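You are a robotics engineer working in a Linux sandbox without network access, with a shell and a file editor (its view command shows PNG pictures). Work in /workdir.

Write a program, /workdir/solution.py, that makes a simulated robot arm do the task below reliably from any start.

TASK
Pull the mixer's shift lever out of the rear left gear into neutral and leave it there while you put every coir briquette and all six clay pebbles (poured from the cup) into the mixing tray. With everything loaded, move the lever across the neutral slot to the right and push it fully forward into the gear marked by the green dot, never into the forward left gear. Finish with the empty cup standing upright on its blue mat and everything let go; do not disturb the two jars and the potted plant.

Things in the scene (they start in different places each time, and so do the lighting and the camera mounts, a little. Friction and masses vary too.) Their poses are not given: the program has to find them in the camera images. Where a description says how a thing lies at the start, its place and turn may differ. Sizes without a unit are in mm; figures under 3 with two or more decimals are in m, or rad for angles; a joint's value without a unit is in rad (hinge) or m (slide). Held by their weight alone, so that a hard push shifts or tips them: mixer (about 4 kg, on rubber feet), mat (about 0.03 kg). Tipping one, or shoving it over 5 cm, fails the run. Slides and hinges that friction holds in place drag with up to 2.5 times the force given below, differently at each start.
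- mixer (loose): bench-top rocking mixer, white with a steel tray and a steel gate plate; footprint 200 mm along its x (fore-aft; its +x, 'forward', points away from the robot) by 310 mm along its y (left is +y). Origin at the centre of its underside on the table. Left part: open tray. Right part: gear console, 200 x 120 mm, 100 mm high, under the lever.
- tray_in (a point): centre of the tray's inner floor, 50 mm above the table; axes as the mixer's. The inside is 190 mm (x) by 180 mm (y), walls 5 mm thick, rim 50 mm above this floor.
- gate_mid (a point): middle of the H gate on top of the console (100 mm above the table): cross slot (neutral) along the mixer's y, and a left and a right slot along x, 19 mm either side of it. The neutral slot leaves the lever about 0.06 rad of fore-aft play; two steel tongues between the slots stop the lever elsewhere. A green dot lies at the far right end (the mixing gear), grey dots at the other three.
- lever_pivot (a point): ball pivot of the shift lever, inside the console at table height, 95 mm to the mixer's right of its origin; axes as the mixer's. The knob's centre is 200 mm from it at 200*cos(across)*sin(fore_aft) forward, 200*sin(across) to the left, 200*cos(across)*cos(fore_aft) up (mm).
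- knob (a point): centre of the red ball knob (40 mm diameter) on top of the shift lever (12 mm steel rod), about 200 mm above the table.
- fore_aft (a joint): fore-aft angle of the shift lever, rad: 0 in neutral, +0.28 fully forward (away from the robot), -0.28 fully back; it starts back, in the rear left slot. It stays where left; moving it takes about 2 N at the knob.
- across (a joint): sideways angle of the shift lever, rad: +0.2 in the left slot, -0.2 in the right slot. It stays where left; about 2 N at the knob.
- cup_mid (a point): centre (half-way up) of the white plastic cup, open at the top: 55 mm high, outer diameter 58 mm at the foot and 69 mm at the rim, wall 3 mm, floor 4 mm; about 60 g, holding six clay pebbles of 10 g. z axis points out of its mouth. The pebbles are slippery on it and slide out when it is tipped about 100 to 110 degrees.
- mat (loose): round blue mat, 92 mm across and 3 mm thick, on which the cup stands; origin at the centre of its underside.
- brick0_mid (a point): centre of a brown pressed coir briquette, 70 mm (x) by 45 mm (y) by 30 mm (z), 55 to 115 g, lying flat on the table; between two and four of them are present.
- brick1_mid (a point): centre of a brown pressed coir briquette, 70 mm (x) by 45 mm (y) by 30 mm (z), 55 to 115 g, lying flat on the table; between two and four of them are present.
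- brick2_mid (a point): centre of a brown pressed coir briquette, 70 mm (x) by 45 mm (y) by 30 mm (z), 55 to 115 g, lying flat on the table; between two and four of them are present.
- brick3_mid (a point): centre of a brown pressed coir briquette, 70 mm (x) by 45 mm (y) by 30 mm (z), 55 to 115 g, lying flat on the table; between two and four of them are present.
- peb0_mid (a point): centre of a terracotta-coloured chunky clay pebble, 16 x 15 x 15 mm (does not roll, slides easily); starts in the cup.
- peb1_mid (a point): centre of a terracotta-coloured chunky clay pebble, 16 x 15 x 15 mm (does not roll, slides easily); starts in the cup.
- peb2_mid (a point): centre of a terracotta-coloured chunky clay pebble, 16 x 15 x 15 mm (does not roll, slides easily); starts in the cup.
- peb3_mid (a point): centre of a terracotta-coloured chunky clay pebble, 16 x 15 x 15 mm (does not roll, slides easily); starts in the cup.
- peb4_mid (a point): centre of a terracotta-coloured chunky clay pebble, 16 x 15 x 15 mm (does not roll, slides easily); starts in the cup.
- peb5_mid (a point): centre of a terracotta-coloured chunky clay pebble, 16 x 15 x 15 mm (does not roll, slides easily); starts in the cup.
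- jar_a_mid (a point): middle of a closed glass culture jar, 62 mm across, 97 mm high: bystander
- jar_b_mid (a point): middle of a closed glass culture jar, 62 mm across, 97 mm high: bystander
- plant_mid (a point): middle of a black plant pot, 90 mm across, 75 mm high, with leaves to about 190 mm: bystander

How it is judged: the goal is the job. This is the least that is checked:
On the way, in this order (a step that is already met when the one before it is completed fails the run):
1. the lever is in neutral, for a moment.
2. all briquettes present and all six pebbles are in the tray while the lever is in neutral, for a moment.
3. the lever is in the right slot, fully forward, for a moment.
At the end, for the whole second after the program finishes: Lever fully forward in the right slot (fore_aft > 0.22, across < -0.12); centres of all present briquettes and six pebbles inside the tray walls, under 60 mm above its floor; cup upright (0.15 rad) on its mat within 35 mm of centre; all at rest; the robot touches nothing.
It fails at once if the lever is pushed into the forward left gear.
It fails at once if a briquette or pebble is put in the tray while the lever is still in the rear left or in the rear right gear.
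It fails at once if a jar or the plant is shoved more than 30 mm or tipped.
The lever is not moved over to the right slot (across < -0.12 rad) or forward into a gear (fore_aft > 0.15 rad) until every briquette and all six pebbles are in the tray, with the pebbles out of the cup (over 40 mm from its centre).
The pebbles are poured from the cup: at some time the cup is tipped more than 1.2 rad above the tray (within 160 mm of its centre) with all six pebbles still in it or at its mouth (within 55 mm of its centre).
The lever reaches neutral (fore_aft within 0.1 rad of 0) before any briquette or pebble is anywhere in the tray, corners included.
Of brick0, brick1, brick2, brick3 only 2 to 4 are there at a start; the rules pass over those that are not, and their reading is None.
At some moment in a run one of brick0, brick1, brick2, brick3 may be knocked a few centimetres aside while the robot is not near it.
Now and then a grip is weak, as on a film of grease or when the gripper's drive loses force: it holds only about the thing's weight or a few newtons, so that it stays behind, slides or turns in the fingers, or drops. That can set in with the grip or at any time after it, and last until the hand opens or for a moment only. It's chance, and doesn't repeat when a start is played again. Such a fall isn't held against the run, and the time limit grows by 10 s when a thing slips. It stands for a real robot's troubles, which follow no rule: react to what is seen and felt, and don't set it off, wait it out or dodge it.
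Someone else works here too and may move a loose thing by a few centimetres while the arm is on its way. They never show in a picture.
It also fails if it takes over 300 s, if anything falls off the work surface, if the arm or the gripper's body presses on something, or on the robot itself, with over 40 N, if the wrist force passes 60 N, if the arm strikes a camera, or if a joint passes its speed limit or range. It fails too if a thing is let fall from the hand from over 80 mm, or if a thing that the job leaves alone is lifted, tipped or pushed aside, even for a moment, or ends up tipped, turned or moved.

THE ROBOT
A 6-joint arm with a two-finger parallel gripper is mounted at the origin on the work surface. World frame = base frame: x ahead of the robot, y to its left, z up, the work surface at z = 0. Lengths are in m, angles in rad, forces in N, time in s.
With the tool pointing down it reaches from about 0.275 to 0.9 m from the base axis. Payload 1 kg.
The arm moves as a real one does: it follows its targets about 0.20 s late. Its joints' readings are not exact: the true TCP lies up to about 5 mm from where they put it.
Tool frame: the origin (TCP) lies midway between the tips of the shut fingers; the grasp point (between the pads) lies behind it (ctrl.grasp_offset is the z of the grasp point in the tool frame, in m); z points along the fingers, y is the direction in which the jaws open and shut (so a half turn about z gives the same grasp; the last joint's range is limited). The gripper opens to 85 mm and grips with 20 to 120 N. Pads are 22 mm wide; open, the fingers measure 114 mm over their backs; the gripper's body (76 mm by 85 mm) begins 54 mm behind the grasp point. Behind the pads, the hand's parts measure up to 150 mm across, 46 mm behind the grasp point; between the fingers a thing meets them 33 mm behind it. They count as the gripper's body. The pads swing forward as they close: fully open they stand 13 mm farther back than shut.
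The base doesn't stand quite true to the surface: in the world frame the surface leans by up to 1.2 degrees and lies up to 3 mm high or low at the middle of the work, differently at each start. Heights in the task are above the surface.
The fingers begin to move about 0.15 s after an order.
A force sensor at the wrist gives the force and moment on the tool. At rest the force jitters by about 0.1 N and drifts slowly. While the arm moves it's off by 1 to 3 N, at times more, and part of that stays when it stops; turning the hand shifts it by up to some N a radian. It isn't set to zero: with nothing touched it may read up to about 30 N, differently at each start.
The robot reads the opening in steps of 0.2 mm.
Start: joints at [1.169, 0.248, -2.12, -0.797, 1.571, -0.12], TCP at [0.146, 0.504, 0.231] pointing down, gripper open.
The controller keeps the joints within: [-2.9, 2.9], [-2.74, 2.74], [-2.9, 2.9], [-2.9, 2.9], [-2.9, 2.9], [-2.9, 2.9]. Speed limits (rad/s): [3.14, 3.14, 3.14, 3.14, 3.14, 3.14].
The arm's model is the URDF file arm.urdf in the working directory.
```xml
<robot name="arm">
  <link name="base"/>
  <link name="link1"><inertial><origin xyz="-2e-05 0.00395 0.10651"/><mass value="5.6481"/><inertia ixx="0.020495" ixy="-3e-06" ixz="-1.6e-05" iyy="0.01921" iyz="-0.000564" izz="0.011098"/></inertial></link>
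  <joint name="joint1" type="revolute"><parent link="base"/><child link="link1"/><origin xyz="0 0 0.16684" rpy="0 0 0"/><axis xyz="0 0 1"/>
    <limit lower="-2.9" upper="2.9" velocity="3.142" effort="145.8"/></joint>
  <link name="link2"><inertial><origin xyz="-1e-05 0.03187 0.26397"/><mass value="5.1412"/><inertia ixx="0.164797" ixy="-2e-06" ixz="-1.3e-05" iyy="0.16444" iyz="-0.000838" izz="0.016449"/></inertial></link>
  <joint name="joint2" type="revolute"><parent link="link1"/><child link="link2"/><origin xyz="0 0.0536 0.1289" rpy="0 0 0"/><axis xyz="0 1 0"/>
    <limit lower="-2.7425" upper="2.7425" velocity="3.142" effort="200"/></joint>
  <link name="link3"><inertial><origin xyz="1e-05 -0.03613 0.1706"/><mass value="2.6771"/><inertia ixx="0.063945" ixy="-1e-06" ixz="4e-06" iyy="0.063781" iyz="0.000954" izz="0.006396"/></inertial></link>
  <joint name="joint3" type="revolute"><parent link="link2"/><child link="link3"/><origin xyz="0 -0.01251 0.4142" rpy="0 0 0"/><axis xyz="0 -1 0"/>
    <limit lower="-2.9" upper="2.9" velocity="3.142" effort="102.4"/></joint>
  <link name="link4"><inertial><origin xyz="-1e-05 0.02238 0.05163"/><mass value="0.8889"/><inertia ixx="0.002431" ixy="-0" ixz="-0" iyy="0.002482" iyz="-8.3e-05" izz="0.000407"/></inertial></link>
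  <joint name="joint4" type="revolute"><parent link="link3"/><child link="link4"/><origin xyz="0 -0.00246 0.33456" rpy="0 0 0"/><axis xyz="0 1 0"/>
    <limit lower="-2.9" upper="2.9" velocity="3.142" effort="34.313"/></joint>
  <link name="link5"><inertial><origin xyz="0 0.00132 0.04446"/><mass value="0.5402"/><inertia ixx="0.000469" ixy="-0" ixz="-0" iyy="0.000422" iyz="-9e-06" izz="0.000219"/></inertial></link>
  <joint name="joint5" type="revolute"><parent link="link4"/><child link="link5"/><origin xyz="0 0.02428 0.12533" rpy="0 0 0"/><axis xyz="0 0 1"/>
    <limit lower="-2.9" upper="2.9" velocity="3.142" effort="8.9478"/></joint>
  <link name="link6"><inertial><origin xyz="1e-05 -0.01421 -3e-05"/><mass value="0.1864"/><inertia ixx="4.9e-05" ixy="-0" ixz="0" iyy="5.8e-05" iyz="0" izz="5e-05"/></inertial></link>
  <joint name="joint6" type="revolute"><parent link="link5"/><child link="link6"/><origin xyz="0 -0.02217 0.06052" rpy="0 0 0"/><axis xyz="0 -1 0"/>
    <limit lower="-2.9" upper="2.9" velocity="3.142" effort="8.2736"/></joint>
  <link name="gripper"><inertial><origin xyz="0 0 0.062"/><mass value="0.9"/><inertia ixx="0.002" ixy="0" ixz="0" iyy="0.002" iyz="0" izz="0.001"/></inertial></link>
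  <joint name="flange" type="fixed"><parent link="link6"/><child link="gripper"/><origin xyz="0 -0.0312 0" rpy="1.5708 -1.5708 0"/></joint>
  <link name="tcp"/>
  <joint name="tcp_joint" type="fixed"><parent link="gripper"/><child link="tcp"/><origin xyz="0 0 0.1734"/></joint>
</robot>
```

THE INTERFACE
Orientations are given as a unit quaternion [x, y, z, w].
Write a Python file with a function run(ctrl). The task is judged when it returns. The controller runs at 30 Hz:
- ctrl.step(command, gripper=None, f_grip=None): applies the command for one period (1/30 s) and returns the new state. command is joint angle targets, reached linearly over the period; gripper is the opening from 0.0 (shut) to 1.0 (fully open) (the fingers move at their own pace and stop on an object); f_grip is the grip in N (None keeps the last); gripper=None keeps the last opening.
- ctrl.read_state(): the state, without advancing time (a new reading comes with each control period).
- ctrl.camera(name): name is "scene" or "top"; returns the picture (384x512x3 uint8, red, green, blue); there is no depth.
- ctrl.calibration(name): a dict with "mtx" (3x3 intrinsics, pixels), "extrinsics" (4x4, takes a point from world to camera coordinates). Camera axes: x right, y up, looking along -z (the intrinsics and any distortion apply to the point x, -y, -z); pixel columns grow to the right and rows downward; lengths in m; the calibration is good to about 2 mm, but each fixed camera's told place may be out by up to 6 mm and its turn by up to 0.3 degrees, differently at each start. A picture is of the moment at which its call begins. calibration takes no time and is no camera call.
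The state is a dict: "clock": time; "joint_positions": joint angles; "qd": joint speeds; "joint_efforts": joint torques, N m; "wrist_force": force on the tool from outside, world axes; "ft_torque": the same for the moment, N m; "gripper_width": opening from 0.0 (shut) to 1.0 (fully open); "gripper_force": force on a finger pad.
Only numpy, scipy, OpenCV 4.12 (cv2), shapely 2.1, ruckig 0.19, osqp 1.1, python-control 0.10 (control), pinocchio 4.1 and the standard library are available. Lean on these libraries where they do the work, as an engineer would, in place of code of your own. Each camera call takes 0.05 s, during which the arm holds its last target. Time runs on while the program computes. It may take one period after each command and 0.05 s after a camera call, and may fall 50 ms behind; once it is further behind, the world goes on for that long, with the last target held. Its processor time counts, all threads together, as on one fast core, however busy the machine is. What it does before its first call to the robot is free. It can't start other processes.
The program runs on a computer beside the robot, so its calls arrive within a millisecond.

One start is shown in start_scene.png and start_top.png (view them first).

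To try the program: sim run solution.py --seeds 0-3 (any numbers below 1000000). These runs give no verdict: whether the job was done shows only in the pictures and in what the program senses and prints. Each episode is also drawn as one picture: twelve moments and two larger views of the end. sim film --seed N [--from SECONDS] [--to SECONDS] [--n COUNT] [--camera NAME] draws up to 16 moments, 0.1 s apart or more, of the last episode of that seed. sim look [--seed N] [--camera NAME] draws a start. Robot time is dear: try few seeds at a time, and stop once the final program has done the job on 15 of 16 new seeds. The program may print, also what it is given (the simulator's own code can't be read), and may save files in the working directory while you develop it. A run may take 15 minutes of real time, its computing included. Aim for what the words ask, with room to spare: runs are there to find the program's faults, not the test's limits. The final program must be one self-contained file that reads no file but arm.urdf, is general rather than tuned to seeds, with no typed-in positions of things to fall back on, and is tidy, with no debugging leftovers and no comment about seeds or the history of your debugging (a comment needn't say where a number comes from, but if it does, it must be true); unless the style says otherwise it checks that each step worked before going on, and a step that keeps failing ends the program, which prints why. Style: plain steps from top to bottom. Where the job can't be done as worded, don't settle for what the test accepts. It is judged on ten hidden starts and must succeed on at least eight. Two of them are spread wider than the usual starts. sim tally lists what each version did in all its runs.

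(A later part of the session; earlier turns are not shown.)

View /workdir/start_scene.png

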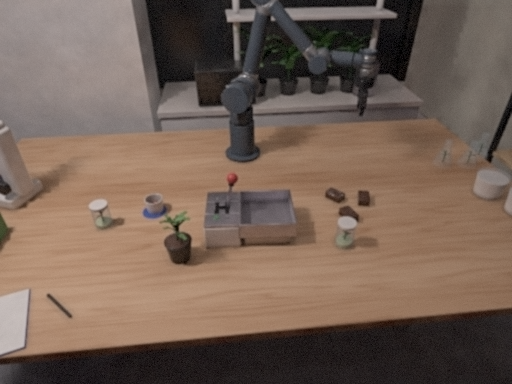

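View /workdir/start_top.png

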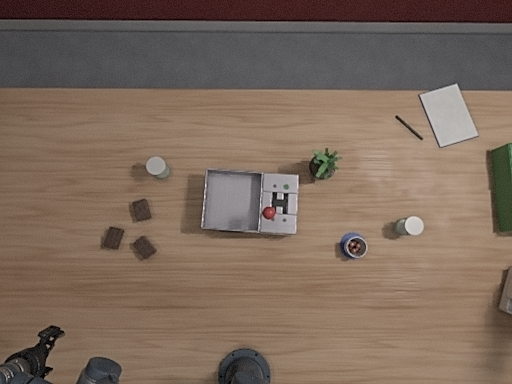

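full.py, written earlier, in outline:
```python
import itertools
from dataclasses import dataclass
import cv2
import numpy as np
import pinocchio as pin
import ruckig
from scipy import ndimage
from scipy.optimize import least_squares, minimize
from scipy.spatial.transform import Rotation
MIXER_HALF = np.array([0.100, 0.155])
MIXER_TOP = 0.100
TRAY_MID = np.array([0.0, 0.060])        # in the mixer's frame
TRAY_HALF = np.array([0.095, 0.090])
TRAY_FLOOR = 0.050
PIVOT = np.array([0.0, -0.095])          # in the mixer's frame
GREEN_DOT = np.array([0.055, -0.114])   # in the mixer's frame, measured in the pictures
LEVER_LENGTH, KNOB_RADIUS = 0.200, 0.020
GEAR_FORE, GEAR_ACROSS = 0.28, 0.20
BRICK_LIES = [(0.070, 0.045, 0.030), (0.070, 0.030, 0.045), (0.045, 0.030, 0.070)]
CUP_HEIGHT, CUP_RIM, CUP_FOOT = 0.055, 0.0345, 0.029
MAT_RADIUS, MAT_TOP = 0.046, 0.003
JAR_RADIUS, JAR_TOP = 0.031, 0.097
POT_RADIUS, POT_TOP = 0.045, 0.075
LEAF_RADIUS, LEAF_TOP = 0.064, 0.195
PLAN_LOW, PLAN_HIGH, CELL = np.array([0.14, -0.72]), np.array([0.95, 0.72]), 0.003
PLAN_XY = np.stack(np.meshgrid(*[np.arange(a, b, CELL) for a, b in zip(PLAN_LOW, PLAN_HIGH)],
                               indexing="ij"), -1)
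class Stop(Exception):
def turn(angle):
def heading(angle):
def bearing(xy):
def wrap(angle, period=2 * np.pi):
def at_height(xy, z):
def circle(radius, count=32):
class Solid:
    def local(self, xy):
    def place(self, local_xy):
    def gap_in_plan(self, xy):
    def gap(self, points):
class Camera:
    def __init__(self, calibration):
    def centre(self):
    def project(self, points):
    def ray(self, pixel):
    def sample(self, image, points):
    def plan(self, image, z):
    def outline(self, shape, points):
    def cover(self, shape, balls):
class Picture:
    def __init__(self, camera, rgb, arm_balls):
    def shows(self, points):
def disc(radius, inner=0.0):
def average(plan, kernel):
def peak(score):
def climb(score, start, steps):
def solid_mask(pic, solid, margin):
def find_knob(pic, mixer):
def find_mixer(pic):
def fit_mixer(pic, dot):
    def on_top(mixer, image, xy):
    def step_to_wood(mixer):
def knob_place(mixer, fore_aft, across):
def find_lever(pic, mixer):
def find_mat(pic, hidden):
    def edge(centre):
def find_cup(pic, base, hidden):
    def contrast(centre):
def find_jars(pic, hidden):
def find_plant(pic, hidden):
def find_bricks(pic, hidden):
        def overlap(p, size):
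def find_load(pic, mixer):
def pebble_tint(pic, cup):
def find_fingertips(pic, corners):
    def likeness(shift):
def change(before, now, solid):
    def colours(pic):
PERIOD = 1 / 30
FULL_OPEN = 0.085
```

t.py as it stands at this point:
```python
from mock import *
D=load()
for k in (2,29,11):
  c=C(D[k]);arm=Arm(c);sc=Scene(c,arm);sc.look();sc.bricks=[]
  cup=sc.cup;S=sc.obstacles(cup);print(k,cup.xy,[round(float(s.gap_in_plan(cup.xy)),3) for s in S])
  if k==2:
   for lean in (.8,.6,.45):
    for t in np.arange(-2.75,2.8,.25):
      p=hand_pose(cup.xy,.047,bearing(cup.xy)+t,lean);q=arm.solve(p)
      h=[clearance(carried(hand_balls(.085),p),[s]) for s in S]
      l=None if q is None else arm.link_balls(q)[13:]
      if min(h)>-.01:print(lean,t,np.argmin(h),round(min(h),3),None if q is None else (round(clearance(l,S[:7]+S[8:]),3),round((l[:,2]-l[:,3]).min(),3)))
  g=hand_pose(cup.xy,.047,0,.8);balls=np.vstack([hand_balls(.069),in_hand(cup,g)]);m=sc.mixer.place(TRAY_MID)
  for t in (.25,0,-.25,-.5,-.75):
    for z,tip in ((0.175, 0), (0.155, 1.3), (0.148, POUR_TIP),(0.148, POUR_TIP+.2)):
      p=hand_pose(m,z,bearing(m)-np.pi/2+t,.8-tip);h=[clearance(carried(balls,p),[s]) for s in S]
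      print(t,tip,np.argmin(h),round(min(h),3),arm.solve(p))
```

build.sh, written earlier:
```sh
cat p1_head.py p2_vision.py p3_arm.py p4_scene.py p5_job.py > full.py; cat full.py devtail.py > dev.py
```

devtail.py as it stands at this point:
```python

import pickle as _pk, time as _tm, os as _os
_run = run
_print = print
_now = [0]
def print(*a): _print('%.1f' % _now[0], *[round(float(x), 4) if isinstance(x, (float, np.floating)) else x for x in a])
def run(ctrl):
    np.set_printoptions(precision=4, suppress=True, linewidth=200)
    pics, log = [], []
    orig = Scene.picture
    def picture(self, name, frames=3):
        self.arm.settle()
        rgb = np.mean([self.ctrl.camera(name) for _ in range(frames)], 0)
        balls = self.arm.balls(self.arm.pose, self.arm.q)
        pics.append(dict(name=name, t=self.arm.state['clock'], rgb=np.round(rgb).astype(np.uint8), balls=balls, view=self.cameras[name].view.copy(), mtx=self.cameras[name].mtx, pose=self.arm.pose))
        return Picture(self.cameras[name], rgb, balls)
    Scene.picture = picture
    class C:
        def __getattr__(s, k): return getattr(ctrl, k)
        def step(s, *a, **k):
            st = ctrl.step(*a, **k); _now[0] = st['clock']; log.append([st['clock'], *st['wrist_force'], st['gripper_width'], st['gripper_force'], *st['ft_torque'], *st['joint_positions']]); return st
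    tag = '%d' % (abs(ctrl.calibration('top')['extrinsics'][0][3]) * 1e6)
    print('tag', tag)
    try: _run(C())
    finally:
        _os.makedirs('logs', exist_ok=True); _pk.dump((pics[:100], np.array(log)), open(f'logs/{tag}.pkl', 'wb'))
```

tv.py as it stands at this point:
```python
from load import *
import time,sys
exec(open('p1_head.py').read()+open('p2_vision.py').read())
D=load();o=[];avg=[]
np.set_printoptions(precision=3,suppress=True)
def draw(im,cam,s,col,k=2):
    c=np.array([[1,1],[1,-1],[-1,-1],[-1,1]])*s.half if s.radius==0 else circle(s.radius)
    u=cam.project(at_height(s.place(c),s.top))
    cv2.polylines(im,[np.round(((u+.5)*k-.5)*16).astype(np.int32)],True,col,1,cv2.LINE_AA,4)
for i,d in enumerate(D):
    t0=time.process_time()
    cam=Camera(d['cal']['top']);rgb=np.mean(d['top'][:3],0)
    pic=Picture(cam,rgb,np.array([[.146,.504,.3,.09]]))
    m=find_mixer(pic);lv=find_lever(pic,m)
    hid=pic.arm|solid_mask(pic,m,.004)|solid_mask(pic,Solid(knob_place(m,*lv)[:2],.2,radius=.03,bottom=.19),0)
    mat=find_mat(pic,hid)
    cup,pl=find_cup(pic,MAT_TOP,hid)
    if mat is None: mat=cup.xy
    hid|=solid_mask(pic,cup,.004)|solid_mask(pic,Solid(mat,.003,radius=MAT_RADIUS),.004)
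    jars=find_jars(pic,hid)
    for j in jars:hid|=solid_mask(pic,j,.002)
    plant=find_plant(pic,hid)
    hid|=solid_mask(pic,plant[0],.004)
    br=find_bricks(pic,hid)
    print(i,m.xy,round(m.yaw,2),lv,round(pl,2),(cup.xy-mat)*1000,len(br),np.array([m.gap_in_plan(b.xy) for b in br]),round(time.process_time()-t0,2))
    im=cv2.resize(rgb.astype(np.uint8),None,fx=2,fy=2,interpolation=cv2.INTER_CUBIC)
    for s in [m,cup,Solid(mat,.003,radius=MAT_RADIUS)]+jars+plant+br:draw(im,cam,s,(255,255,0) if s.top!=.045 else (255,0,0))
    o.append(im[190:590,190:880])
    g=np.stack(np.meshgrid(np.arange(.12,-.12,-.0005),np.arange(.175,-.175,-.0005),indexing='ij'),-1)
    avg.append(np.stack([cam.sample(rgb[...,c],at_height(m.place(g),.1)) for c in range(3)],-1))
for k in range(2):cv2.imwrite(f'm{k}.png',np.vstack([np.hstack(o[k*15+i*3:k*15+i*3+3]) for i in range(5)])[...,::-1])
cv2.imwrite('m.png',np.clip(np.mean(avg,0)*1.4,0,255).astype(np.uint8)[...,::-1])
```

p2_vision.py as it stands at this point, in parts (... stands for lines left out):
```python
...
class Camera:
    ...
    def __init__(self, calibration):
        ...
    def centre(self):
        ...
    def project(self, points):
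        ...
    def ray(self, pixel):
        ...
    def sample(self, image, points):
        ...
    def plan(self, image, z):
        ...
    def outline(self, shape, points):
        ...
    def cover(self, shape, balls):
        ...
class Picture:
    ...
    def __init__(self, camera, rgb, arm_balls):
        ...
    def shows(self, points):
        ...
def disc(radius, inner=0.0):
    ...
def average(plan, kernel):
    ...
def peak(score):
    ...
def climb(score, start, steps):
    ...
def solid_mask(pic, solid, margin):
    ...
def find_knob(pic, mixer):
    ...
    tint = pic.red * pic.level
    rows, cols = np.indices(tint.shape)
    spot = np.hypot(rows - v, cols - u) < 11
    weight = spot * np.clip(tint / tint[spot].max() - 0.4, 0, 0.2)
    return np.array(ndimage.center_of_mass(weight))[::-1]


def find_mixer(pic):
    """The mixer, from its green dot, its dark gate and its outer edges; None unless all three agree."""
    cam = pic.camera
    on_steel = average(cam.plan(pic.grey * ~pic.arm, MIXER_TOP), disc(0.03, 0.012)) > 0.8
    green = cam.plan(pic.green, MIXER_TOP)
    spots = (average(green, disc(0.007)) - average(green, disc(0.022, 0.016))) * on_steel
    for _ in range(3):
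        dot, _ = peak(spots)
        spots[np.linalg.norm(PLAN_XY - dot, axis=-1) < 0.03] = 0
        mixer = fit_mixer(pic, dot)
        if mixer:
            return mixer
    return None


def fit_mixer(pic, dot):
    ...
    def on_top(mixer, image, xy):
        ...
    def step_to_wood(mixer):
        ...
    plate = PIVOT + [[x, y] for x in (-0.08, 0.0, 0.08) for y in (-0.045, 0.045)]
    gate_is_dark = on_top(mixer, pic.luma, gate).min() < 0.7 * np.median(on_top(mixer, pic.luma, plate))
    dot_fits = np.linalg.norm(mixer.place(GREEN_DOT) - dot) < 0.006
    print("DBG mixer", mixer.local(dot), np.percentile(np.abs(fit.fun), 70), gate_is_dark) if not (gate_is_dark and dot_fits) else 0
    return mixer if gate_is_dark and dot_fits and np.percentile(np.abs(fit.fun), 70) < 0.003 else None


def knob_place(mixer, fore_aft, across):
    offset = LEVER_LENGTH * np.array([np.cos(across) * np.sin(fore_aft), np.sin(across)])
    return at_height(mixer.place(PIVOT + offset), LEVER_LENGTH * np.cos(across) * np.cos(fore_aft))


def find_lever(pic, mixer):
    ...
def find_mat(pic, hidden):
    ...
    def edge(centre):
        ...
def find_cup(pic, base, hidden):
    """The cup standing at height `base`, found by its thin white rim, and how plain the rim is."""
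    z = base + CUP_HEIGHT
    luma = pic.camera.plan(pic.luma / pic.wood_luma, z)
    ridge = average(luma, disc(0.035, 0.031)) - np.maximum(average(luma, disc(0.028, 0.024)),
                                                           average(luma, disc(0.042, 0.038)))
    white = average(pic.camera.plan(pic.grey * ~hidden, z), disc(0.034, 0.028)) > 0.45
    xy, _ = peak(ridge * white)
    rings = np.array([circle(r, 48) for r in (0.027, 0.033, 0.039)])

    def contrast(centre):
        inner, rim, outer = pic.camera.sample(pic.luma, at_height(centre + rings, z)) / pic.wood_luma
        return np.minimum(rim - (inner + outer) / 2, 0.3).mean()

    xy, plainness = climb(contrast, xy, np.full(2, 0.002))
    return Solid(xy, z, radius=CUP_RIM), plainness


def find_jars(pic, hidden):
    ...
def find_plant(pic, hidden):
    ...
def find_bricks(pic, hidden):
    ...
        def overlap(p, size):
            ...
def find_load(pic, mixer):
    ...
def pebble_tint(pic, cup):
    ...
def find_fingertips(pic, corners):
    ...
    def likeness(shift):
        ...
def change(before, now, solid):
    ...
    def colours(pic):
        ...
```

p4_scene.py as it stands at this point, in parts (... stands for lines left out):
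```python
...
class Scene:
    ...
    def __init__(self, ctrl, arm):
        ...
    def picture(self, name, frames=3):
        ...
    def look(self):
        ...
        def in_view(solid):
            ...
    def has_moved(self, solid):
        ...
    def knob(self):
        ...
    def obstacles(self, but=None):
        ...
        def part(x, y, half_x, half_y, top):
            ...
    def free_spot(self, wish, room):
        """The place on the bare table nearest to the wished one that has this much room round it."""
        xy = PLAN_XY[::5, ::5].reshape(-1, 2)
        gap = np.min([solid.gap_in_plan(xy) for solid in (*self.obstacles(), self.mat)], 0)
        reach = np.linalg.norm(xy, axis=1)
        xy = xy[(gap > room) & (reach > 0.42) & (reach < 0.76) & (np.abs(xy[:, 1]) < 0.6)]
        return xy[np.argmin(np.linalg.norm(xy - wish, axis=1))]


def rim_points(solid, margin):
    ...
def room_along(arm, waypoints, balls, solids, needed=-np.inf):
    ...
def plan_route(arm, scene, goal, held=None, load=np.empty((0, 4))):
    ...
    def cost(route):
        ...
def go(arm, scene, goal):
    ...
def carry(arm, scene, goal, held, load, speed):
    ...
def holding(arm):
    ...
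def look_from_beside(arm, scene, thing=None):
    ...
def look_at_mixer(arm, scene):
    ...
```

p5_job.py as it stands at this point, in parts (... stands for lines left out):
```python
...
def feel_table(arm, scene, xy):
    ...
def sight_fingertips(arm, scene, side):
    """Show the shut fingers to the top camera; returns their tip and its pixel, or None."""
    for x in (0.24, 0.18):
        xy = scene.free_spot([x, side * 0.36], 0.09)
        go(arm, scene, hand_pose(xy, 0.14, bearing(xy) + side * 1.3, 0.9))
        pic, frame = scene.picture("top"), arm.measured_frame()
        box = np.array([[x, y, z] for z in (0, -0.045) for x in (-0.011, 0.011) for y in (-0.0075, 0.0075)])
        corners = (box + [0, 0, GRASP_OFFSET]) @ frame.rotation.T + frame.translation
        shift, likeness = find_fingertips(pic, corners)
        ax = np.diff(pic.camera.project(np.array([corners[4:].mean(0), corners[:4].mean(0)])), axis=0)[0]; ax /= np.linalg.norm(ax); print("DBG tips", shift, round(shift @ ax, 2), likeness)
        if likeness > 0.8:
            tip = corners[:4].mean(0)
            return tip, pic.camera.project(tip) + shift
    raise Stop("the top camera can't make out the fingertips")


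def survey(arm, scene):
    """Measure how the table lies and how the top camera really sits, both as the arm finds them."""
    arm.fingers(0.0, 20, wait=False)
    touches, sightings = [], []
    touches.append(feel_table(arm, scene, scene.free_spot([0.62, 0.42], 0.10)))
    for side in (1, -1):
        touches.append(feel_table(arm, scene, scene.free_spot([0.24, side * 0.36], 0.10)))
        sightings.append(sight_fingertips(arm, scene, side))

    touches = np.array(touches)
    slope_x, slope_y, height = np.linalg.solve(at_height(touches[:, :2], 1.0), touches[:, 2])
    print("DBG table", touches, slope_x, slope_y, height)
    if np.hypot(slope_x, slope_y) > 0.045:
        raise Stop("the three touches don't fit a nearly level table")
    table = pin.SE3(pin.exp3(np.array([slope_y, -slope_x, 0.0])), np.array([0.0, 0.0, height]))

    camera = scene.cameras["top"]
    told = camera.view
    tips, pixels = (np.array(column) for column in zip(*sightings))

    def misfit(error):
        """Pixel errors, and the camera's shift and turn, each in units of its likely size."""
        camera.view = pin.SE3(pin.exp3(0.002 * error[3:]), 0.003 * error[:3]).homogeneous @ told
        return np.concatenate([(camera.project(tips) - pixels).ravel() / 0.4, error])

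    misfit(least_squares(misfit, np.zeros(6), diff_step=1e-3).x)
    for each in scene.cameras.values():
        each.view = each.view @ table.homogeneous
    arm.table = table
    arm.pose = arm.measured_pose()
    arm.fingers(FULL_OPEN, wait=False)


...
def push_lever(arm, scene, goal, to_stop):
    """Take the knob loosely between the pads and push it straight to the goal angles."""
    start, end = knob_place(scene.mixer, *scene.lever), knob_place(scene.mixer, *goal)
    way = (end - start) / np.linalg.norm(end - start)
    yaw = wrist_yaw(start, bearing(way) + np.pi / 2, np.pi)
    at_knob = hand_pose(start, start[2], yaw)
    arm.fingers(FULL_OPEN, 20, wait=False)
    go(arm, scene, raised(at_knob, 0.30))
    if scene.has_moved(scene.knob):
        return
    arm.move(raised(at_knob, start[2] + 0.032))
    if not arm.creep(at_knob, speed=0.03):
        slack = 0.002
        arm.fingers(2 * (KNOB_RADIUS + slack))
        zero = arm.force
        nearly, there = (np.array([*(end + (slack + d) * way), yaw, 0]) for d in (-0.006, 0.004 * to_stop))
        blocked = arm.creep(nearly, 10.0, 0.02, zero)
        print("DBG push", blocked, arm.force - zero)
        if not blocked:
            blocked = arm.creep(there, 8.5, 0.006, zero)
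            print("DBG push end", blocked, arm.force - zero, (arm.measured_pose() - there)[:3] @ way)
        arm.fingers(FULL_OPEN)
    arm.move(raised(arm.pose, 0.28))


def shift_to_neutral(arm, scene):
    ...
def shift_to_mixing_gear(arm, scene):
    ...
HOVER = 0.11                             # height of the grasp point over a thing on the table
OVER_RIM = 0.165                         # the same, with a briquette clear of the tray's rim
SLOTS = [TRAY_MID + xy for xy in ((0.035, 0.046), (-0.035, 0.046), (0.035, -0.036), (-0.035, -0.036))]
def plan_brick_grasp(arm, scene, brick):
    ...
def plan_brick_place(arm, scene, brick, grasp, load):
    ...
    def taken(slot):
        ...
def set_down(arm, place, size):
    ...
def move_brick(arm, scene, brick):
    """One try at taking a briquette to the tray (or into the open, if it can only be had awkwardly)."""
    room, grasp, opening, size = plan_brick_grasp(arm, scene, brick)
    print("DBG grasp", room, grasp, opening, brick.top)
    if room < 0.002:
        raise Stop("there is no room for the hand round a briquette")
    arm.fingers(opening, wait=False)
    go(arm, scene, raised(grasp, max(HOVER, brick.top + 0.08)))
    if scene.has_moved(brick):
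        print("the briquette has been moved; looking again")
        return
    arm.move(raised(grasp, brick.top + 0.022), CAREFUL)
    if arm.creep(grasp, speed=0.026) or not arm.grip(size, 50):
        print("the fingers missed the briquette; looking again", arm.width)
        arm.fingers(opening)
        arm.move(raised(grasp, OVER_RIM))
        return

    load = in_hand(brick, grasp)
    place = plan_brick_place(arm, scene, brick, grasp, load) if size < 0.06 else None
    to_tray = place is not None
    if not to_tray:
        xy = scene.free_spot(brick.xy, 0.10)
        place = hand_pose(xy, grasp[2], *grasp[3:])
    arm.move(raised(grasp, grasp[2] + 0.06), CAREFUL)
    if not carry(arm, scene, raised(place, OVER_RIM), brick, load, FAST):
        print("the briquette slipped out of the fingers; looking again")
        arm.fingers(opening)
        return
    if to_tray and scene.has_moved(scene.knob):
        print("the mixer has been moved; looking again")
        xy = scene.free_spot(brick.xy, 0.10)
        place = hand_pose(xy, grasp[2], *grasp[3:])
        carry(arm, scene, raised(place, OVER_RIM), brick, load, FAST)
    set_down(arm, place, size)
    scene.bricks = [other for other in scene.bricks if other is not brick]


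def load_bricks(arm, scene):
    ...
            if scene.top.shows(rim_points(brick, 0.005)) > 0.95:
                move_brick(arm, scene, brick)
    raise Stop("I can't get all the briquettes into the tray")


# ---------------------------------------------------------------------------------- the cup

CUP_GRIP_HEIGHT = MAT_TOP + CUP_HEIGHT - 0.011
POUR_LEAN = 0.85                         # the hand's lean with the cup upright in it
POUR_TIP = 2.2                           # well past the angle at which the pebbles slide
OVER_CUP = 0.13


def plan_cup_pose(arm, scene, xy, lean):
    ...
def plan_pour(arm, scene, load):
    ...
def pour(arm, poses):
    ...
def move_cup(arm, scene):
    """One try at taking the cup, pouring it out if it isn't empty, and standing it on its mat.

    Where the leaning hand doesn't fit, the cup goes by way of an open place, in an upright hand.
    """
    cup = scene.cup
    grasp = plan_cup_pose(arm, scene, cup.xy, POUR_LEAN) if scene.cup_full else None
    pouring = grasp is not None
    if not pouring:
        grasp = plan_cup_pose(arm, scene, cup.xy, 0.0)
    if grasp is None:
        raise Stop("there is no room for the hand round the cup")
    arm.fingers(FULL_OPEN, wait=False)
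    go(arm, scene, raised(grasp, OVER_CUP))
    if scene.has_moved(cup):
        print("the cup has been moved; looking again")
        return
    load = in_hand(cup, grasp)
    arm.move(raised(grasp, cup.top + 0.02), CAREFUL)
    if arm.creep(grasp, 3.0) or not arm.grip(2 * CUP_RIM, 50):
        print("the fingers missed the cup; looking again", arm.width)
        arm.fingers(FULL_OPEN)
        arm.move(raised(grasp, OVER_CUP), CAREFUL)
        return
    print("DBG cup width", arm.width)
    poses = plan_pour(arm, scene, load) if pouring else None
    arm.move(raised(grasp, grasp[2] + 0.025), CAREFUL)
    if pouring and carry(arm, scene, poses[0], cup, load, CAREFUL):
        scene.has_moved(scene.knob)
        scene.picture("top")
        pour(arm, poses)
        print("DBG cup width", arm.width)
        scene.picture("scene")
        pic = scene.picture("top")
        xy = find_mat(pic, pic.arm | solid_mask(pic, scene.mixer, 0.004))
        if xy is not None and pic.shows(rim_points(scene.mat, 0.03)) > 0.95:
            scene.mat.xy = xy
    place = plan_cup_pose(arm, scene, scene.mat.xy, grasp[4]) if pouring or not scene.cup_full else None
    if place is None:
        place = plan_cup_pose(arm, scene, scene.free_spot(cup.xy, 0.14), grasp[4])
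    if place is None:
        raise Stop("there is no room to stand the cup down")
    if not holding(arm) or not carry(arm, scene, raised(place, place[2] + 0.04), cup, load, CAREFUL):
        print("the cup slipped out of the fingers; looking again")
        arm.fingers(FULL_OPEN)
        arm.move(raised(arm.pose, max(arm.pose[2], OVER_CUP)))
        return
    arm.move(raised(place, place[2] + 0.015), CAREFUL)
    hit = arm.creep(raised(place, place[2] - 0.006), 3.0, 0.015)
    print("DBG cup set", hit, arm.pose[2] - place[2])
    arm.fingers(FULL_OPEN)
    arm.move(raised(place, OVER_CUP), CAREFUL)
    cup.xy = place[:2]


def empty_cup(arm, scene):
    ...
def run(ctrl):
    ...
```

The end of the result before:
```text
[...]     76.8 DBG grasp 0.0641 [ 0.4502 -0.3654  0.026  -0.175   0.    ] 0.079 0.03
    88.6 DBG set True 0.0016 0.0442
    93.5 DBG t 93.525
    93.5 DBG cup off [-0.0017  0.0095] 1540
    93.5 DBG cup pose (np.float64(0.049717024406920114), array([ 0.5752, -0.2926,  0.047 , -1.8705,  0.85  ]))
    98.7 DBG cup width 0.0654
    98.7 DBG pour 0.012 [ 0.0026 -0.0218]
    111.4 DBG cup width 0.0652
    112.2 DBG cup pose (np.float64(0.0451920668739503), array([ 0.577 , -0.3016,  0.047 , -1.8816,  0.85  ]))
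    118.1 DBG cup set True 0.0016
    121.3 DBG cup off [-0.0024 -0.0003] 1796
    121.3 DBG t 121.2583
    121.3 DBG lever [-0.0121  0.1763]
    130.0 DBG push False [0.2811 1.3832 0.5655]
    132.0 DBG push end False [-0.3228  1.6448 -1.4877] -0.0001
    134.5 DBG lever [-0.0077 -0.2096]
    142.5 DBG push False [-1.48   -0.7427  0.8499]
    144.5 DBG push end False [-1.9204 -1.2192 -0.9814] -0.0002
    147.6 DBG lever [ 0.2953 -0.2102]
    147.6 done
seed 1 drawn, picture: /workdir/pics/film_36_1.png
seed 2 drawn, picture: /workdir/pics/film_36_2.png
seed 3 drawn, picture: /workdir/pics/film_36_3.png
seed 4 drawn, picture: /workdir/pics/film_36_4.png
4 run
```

```bash
cd /workdir; cat > show.py <<'E'
import pickle,sys,cv2,numpy as np
def L(tag): return pickle.load(open(f'logs/{tag}.pkl','rb'))
def crop(p,c,n=70,k=3.4,g=1.3):
    v=p['view'];u=p['mtx']@(v[:3,:3]@np.array(c)+v[:3,3]);u=u[:2]/u[2]
    im=cv2.resize(np.clip(cv2.getRectSubPix(p['rgb'],(2*n,2*n),(float(u[0]),float(u[1])))*g,0,255).astype(np.uint8),None,fx=k,fy=k,interpolation=cv2.INTER_CUBIC)
    cv2.putText(im,'%.1f'%p['t'],(5,20),0,.6,(255,255,0),2);return im
def save(rows): cv2.imwrite('m.png',np.vstack([np.hstack(r) for r in rows])[...,::-1])
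E
python - <<'E'
from show import *
rows=[]
for tag in (28617,23369,114,51790):
    P,log=L(tag);T=[p for p in P if p['name']=='top'];H=[p for p in T if abs(p['pose'][4]-.85)<.01];c=[*H[0]['pose'][:2],.1]
    S=[p for p in P if p['name']=='scene' and abs(p['pose'][4]-.85)<.01][-1]
    rows.append([crop(H[0],c),crop(H[1],c),crop(S,c),crop(T[-1],np.array(c)-[0,.08,0])])
save(rows)
E
```

View /workdir/m.png

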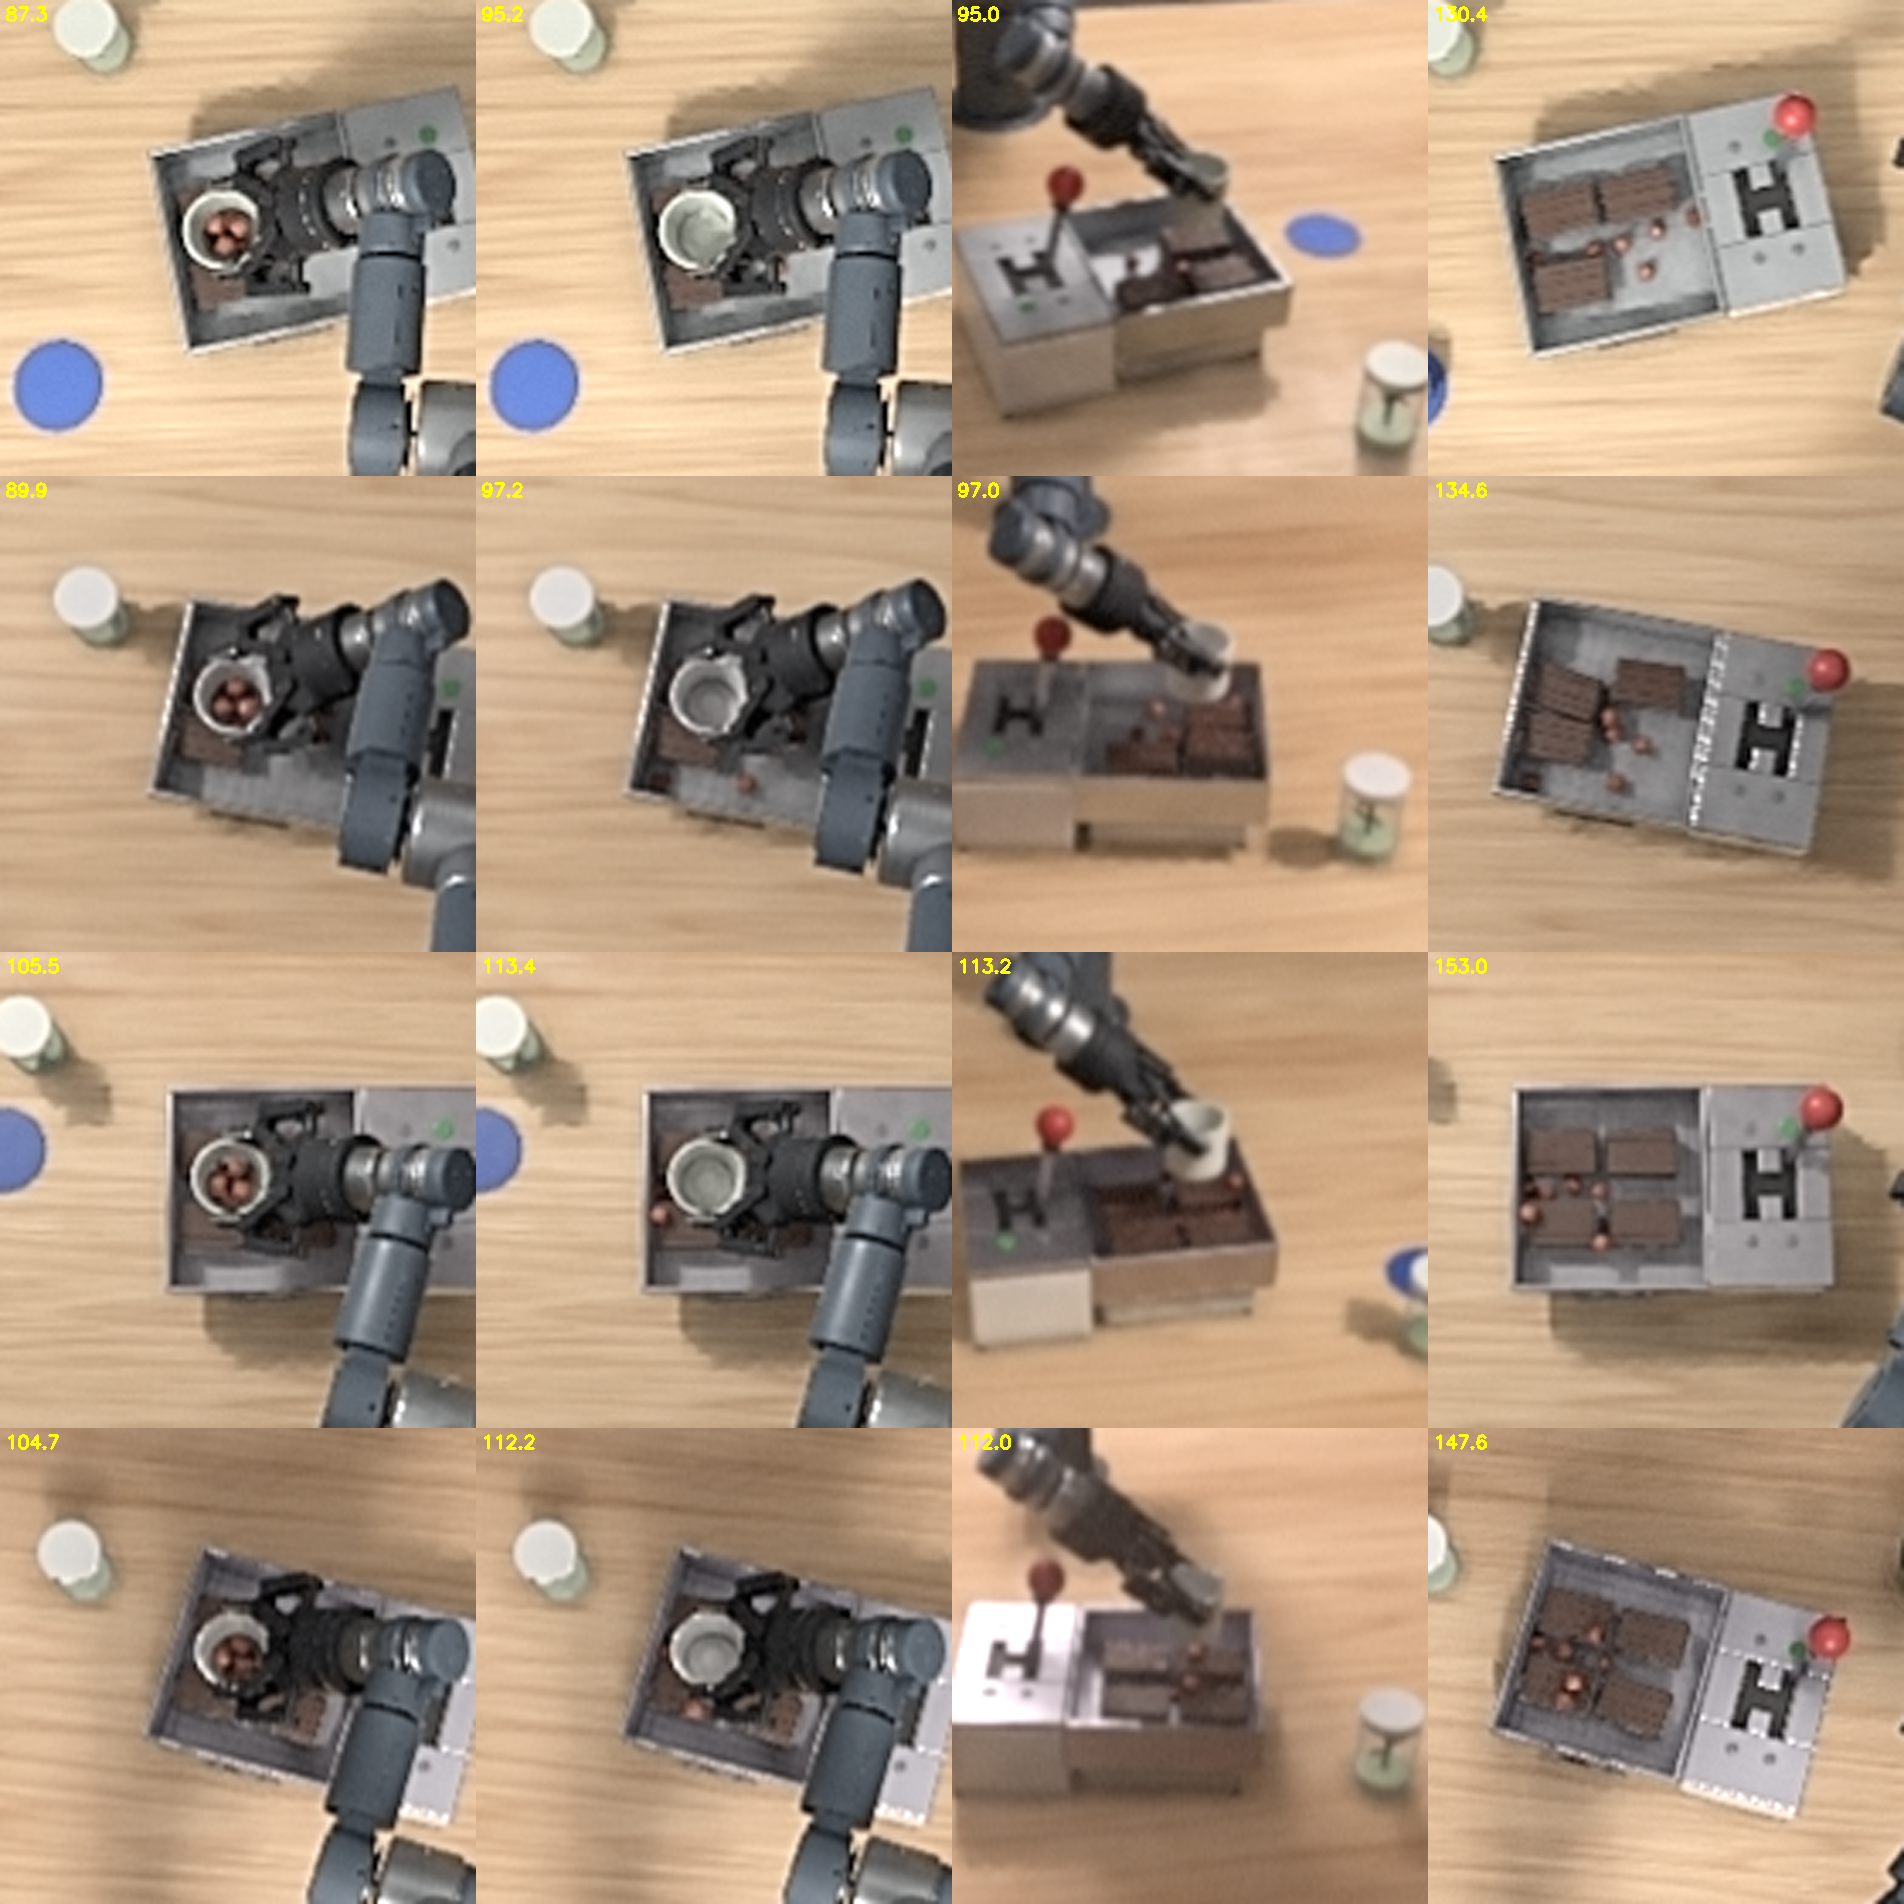

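```bash
cd /workdir; python - <<'E'
s=open('p2_vision.py').read()
a=s.index("def find_mixer(");b=s.index("def knob_place")
s=s[:a]+'''EDGE_NORMALS = np.repeat([[1, 0], [-1, 0], [0, 1], [0, -1]], 20, 0)
EDGE = (EDGE_NORMALS + np.tile(np.linspace(-0.88, 0.88, 20), 4)[:, None] * np.abs(EDGE_NORMALS[:, ::-1])) * MIXER_HALF


def on_mixer(pic, image, mixer, xy):
    """The image's values at places on the mixer's top."""
    return pic.camera.sample(image, at_height(mixer.place(xy), MIXER_TOP))


def steel_to_wood(pic, mixer):
    """How much greyer it is just inside the mixer's outline than just outside, all the way round."""
    inside, outside = (on_mixer(pic, pic.grey, mixer, EDGE + d * EDGE_NORMALS) for d in (-0.008, 0.008))
    return inside - outside


def find_mixer(pic, last):
    """The mixer, where it last was or else by its green dot; None if it doesn't show plainly."""
    mixer = fit_mixer(pic, last) if last else None
    if mixer:
        return mixer
    on_steel = average(pic.camera.plan(pic.grey * ~pic.arm, MIXER_TOP), disc(0.03, 0.012)) > 0.7
    green = pic.camera.plan(np.maximum(pic.green, -0.05), MIXER_TOP)
    spots = (average(green, disc(0.007)) - average(green, disc(0.022, 0.016))) * on_steel
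    for _ in range(4):
        dot, _ = peak(spots)
        spots[np.linalg.norm(PLAN_XY - dot, axis=-1) < 0.03] = 0
        guesses = [Solid(dot - turn(yaw) @ GREEN_DOT, MIXER_TOP, MIXER_HALF, yaw) for yaw in np.arange(-1.2, 1.2, 0.02)]
        mixer = fit_mixer(pic, max(guesses, key=lambda guess: steel_to_wood(pic, guess).mean()))
        if mixer:
            return mixer
    return None


def fit_mixer(pic, mixer):
    """Fit a guess to the mixer's outer edges; None unless they fit and the dark gate is in its place."""
    lines = EDGE[:, None] + EDGE_NORMALS[:, None] * np.arange(-0.012, 0.0121, 0.0005)[:, None]
    for _ in range(2):
        rise = ndimage.gaussian_filter1d(on_mixer(pic, pic.chroma, mixer, lines), 4, axis=1, order=1)
        found = mixer.place(lines[np.arange(len(EDGE)), rise.argmax(1)])
        wall_shows = ((mixer.local(pic.camera.centre[:2]) - EDGE) * EDGE_NORMALS).sum(1) > 0
        use = ~on_mixer(pic, pic.arm.view(np.uint8), mixer, lines).any(1) & ~wall_shows
        if min(use[:40].sum(), use[40:].sum()) < 10:
            return None

        def misses(p):
            return (((found - p[:2]) @ turn(p[2]) - EDGE) * EDGE_NORMALS).sum(1)

        fit = least_squares(lambda p: misses(p)[use], [*mixer.xy, mixer.yaw], loss="cauchy", f_scale=0.0015).x
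        mixer = Solid(fit[:2], MIXER_TOP, MIXER_HALF, fit[2])

    good = (np.abs(misses(fit)) < 0.003) & (steel_to_wood(pic, mixer) > 0.2)
    edges_fit = all(good[side][use[side]].mean() > 0.6 for side in (slice(0, 40), slice(40, 80)))
    gate = on_mixer(pic, pic.luma, mixer, PIVOT + [[0, y] for y in (-0.019, -0.01, 0, 0.01, 0.019)])
    plate = on_mixer(pic, pic.luma, mixer, PIVOT + list(itertools.product((-0.08, 0, 0.08), (-0.045, 0.045))))
    return mixer if edges_fit and gate.min() < 0.7 * np.median(plate) else None


'''+s[b:]
s=s.replace("""        inner, rim, outer = pic.camera.sample(pic.luma, at_height(centre + rings, z)) / pic.wood_luma
        return np.minimum(rim - (inner + outer) / 2, 0.3).mean()""","""        inner, rim, outer = pic.camera.sample(pic.luma, at_height(centre + rings, z))
        return np.minimum(1 - (inner + outer) / 2 / (rim + 1), 0.3).mean()""")
s=s.replace("luma = pic.camera.plan(pic.luma / pic.wood_luma, z)","luma = pic.camera.plan(np.log(pic.luma + 10), z)")
open('p2_vision.py','w').write(s)

s=open('p4_scene.py').read()
s=s.replace("find_mixer(pic)","find_mixer(pic, self.mixer)")
s=s.replace("""        return xy[np.argmin(np.linalg.norm(xy - wish, axis=1))]""","""        for spot in sorted(xy, key=lambda spot: np.linalg.norm(spot - wish)):
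            pose = hand_pose(spot, 0.0, bearing(spot))
            if room_along(self.arm, [pose, raised(pose, 0.17)], hand_balls(0.0), self.obstacles(), 0.03) >= 0.03:
                return spot
        raise Stop("there is no free place on the table")""")
open('p4_scene.py','w').write(s)
s=open('p5_job.py').read()
s=s.replace("for z in (0, -0.045)","for z in (-0.003, -0.045)").replace("[0.62, 0.42]","[0.70, 0.35]").replace("CUP_HEIGHT - 0.011","CUP_HEIGHT - 0.017")
s=s.replace("""        scene.has_moved(scene.knob)
        scene.picture("top")
        pour(arm, poses)
""","""        if scene.has_moved(scene.knob):
            print("the mixer has been moved; looking again")
        else:
            pour(arm, poses)
""").replace("""        scene.picture("scene")\n""","")
s=s.replace("""        print("DBG push", blocked, arm.force - zero)\n""","""        if blocked: print("DBG push", blocked, arm.force - zero)\n""")
open('p5_job.py','w').write(s)
E
sh build.sh; sed -i 's/find_mixer(pic)/find_mixer(pic,None)/' tv.py; python tv.py | cut -c1-70 | paste - - 
cat > t.py <<'E'
from show import *
from full import *
np.set_printoptions(precision=3,suppress=True,linewidth=200)
def PIC(p):
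    c=Camera.__new__(Camera);c.mtx=p['mtx'];c.view=p['view'];return Picture(c,p['rgb'],p['balls'])
if __name__=='__main__':
  for tag in (28617,23369,114,51790):
    P,log=L(tag);m=None;prev=None;print(tag)
    for i,p in enumerate(P):
        if p['name']!='top' or abs(p['pose'][4])>.1:continue
        pic=PIC(p);m0=find_mixer(pic,None);m=find_mixer(pic,m);fr=PIC(P[i-1])
        hid=pic.arm|solid_mask(pic,m,.004);cup,pl=find_cup(pic,.003,hid)
        h2=hid|solid_mask(pic,cup,.03);pl2=find_cup(pic,.003,h2)[1]
        for j in find_jars(pic,h2) if prev is None else []:pass
        br=find_bricks(pic,hid|solid_mask(pic,cup,.02))
        print(' ',round(p['t']),m0 is not None,m.xy,find_lever(pic,m),round(pl,2),round(pl2,2),[(round(1e3*min([np.linalg.norm(b.xy-c.xy) for c in br]+[.999])),round(float(change(prev[0],fr,b)),2)) for b in prev[1]] if prev else '')
        prev=(fr,br)
E
python t.py
```

```text
0 [0.527 0.087] 0.17 [-0.221  0.198] 0.22 [ 2.172 -3.126] 3 [0.269 0.1	1 [ 0.63  -0.081] -0.2 [-0.257  0.174] 0.28 [8.883 8.83 ] 4 [0.37  0.0
2 [0.603 0.015] -0.17 [-0.245  0.183] 0.27 [-1.382  3.165] 3 [0.104 0.	3 [ 0.554 -0.009] 0.02 [-0.239  0.197] 0.3 [-8.191  3.181] 4 [0.176 0.
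4 [0.584 0.014] -0.18 [-0.219  0.176] 0.29 [0.468 9.561] 4 [0.167 0.25	5 [0.584 0.028] -0.1 [-0.253  0.188] 0.3 [5.887 5.758] 2 [0.206 0.266]
6 [ 0.617 -0.029] -0.05 [-0.246  0.191] 0.28 [-1.239  0.468] 4 [0.231 	7 [0.522 0.041] 0.11 [-0.224  0.177] 0.27 [-2.04   1.016] 2 [0.176 0.2
8 [ 0.608 -0.02 ] 0.1 [-0.263  0.187] 0.3 [ 2.896 -0.174] 2 [0.114 0.1	9 [0.544 0.067] -0.11 [-0.262  0.184] 0.3 [-1.742  6.203] 3 [0.152 0.0
10 [ 0.571 -0.078] -0.15 [-0.24   0.183] 0.27 [-3.043 -0.769] 3 [0.129	11 [ 0.478 -0.01 ] -0.19 [-0.23  0.17] 0.29 [-4.598  5.767] 3 [0.17  0
12 [0.539 0.013] -0.14 [-0.27   0.173] 0.3 [ 6.206 -2.577] 4 [0.296 0.	13 [0.589 0.089] -0.1 [-0.251  0.19 ] 0.3 [1.    3.653] 3 [0.139 0.131
14 [ 0.554 -0.008] 0.14 [-0.262  0.173] 0.3 [ 7.067 -4.904] 3 [0.152 0	15 [0.511 0.011] -0.07 [-0.229  0.179] 0.29 [ 4.708 -0.32 ] 2 [0.192 0
16 [0.567 0.054] -0.19 [-0.237  0.177] 0.3 [-0.582 -2.936] 2 [0.161 0.	17 [ 0.582 -0.022] -0.06 [-0.268  0.175] 0.28 [-2.858 -6.915] 3 [0.131
18 [ 0.499 -0.029] -0.18 [-0.261  0.178] 0.26 [-3.383  1.036] 3 [0.175	19 [0.532 0.029] 0.01 [-0.261  0.175] 0.28 [-4.398  6.849] 2 [0.237 0.
20 [0.519 0.083] -0.18 [-0.232  0.178] 0.3 [-0.839  9.972] 4 [0.256 0.	21 [0.56  0.062] -0.17 [-0.228  0.187] 0.29 [ 2.806 -0.356] 4 [0.221 0
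22 [ 0.578 -0.077] 0.05 [-0.231  0.189] 0.28 [6.762 1.555] 2 [0.076 0.	23 [0.531 0.071] -0.16 [-0.216  0.181] 0.28 [1.853 4.815] 2 [0.193 0.0
24 [ 0.561 -0.049] -0.06 [-0.206  0.191] 0.29 [ 1.295 -3.096] 4 [0.204	25 [ 0.496 -0.051] -0.01 [-0.256  0.184] 0.3 [0. 0.] 4 [0.268 0.144 0.
26 [ 0.573 -0.009] 0.07 [-0.262  0.179] 0.26 [-4.131 -1.017] 2 [0.29  	27 [0.52  0.035] -0.08 [-0.268  0.18 ] 0.3 [5.161 7.896] 3 [0.126 0.24
28 [ 0.531 -0.011] -0.19 [-0.25   0.182] 0.3 [-3.856  9.274] 3 [0.243 	29 [ 0.509 -0.015] -0.09 [-0.253  0.205] 0.29 [3.085 1.848] 2 [0.15  0
28617
  0 True [0.527 0.087] [-0.221  0.198] 0.22 0.03 
  21 True [0.531 0.075] [-0.228  0.203] 0.28 0.03 [(15, 0.0), (10, 0.0), (13, 0.0)]
  33 True [0.531 0.075] [-0.01   0.204] 0.28 0.03 [(0, 0.0), (0, 0.0), (1, 0.0)]
  35 True [0.531 0.076] [-0.01   0.203] 0.28 0.04 [(0, 0.0), (0, 0.0), (1, 0.0)]
  50 True [0.531 0.075] [-0.006  0.202] 0.03 0.03 [(1, 0.0), (114, 0.29), (709, 0.06)]
  63 True [0.531 0.076] [-0.011  0.201] 0.15 0.03 [(181, 0.11)]
  65 True [0.531 0.076] [-0.009  0.2  ] 0.28 0.03 [(1, 0.0)]
  79 True [0.531 0.076] [-0.01   0.201] 0.15 0.03 [(999, 0.29)]
  103 True [0.531 0.076] [-0.01   0.201] 0.26 0.03 []
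  117 True [0.531 0.075] [-0.008 -0.191] 0.25 0.03 []
  130 True [0.531 0.075] [ 0.292 -0.19 ] 0.25 0.03 []
  130 True [0.531 0.075] [ 0.29  -0.191] 0.25 0.02 []
  130 True [0.531 0.075] [ 0.291 -0.19 ] 0.25 0.03 []
23369
  0 True [0.603 0.015] [-0.245  0.184] 0.27 0.04 
  22 True [0.599 0.013] [-0.238  0.194] 0.27 0.04 [(6, 0.0), (19, 0.11), (6, 0.0)]
  34 True [0.599 0.013] [0.004 0.195] 0.27 0.05 [(1, 0.0), (1, 0.0), (1, 0.0)]
  36 True [0.599 0.013] [0.004 0.194] 0.27 0.03 [(1, 0.0), (1, 0.0), (0, 0.0)]
  51 True [0.599 0.013] [0.004 0.194] 0.27 0.04 [(672, 0.38), (186, 0.0), (0, 0.0)]
  63 True [0.599 0.013] [0.004 0.194] 0.27 0.05 [(186, 0.31)]
  78 True [0.599 0.013] [0.004 0.194] 0.27 0.04 [(999, 0.36)]
  108 True [0.599 0.013] [0.003 0.194] 0.26 0.04 []
  122 True [0.599 0.013] [ 0.007 -0.202] 0.27 0.04 []
  135 True [0.599 0.012] [ 0.312 -0.201] 0.04 0.04 []
114
  0 True [ 0.554 -0.009] [-0.238  0.198] 0.3 0.02 
  22 True [ 0.557 -0.008] [-0.222  0.201] 0.29 0.04 [(2, 0.0), (24, 0.18), (1, 0.0), (3, 0.0)]
  34 True [ 0.557 -0.008] [0.011 0.203] 0.29 0.03 [(688, 0.0), (1, 0.0), (716, 0.0), (1, 0.0)]
  36 True [ 0.557 -0.008] [0.011 0.202] 0.29 0.03 [(1, 0.0), (0, 0.0)]
  51 True [ 0.557 -0.008] [0.01  0.202] 0.29 0.03 [(73, 0.37), (162, 0.0), (0, 0.0), (0, 0.0)]
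  65 True [ 0.557 -0.008] [0.011 0.202] 0.3 0.03 [(0, 0.0), (0, 0.0), (186, 0.36)]
  80 True [ 0.557 -0.008] [0.011 0.201] 0.29 0.05 [(0, 0.0), (748, 0.4)]
  94 True [ 0.557 -0.008] [0.01  0.202] 0.29 0.03 [(999, 0.42)]
  125 True [ 0.557 -0.008] [0.009 0.2  ] 0.26 0.03 []
  139 True [ 0.557 -0.008] [ 0.013 -0.2  ] 0.25 0.03 []
  152 True [ 0.557 -0.008] [ 0.316 -0.199] 0.25 0.03 []
  153 True [ 0.557 -0.008] [ 0.316 -0.198] 0.25 0.03 []
  153 True [ 0.557 -0.008] [ 0.316 -0.198] 0.25 0.04 []
51790
  0 True [0.584 0.014] [-0.219  0.175] 0.29 0.07 
  21 True [0.587 0.011] [-0.216  0.175] 0.3 0.06 [(6, 0.0), (4, 0.0), (6, 0.0), (6, 0.0)]
  34 True [0.587 0.011] [-0.016  0.178] 0.29 0.07 [(1, 0.0), (0, 0.0), (1, 0.0), (1, 0.0)]
  35 True [0.587 0.012] [-0.016  0.176] 0.29 0.07 [(1, 0.0), (0, 0.0), (1, 0.0), (12, 0.0)]
  49 True [0.587 0.012] [-0.016  0.175] 0.29 0.06 [(0, 0.0), (0, 0.0), (127, 0.26), (18, 0.0)]
  63 True [0.587 0.012] [-0.016  0.174] 0.29 0.07 [(102, 0.18), (1, 0.0), (13, 0.0)]
  77 True [0.587 0.012] [-0.012  0.177] 0.19 0.06 [(2, 0.0), (803, 0.23)]
  94 True [0.587 0.012] [-0.013  0.176] 0.27 0.05 [(999, 0.22)]
  121 True [0.587 0.012] [-0.012  0.177] 0.23 0.06 []
  135 True [0.587 0.011] [-0.008 -0.209] 0.05 0.04 []
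  148 True [0.587 0.011] [ 0.295 -0.21 ] 0.05 0.04 []
```

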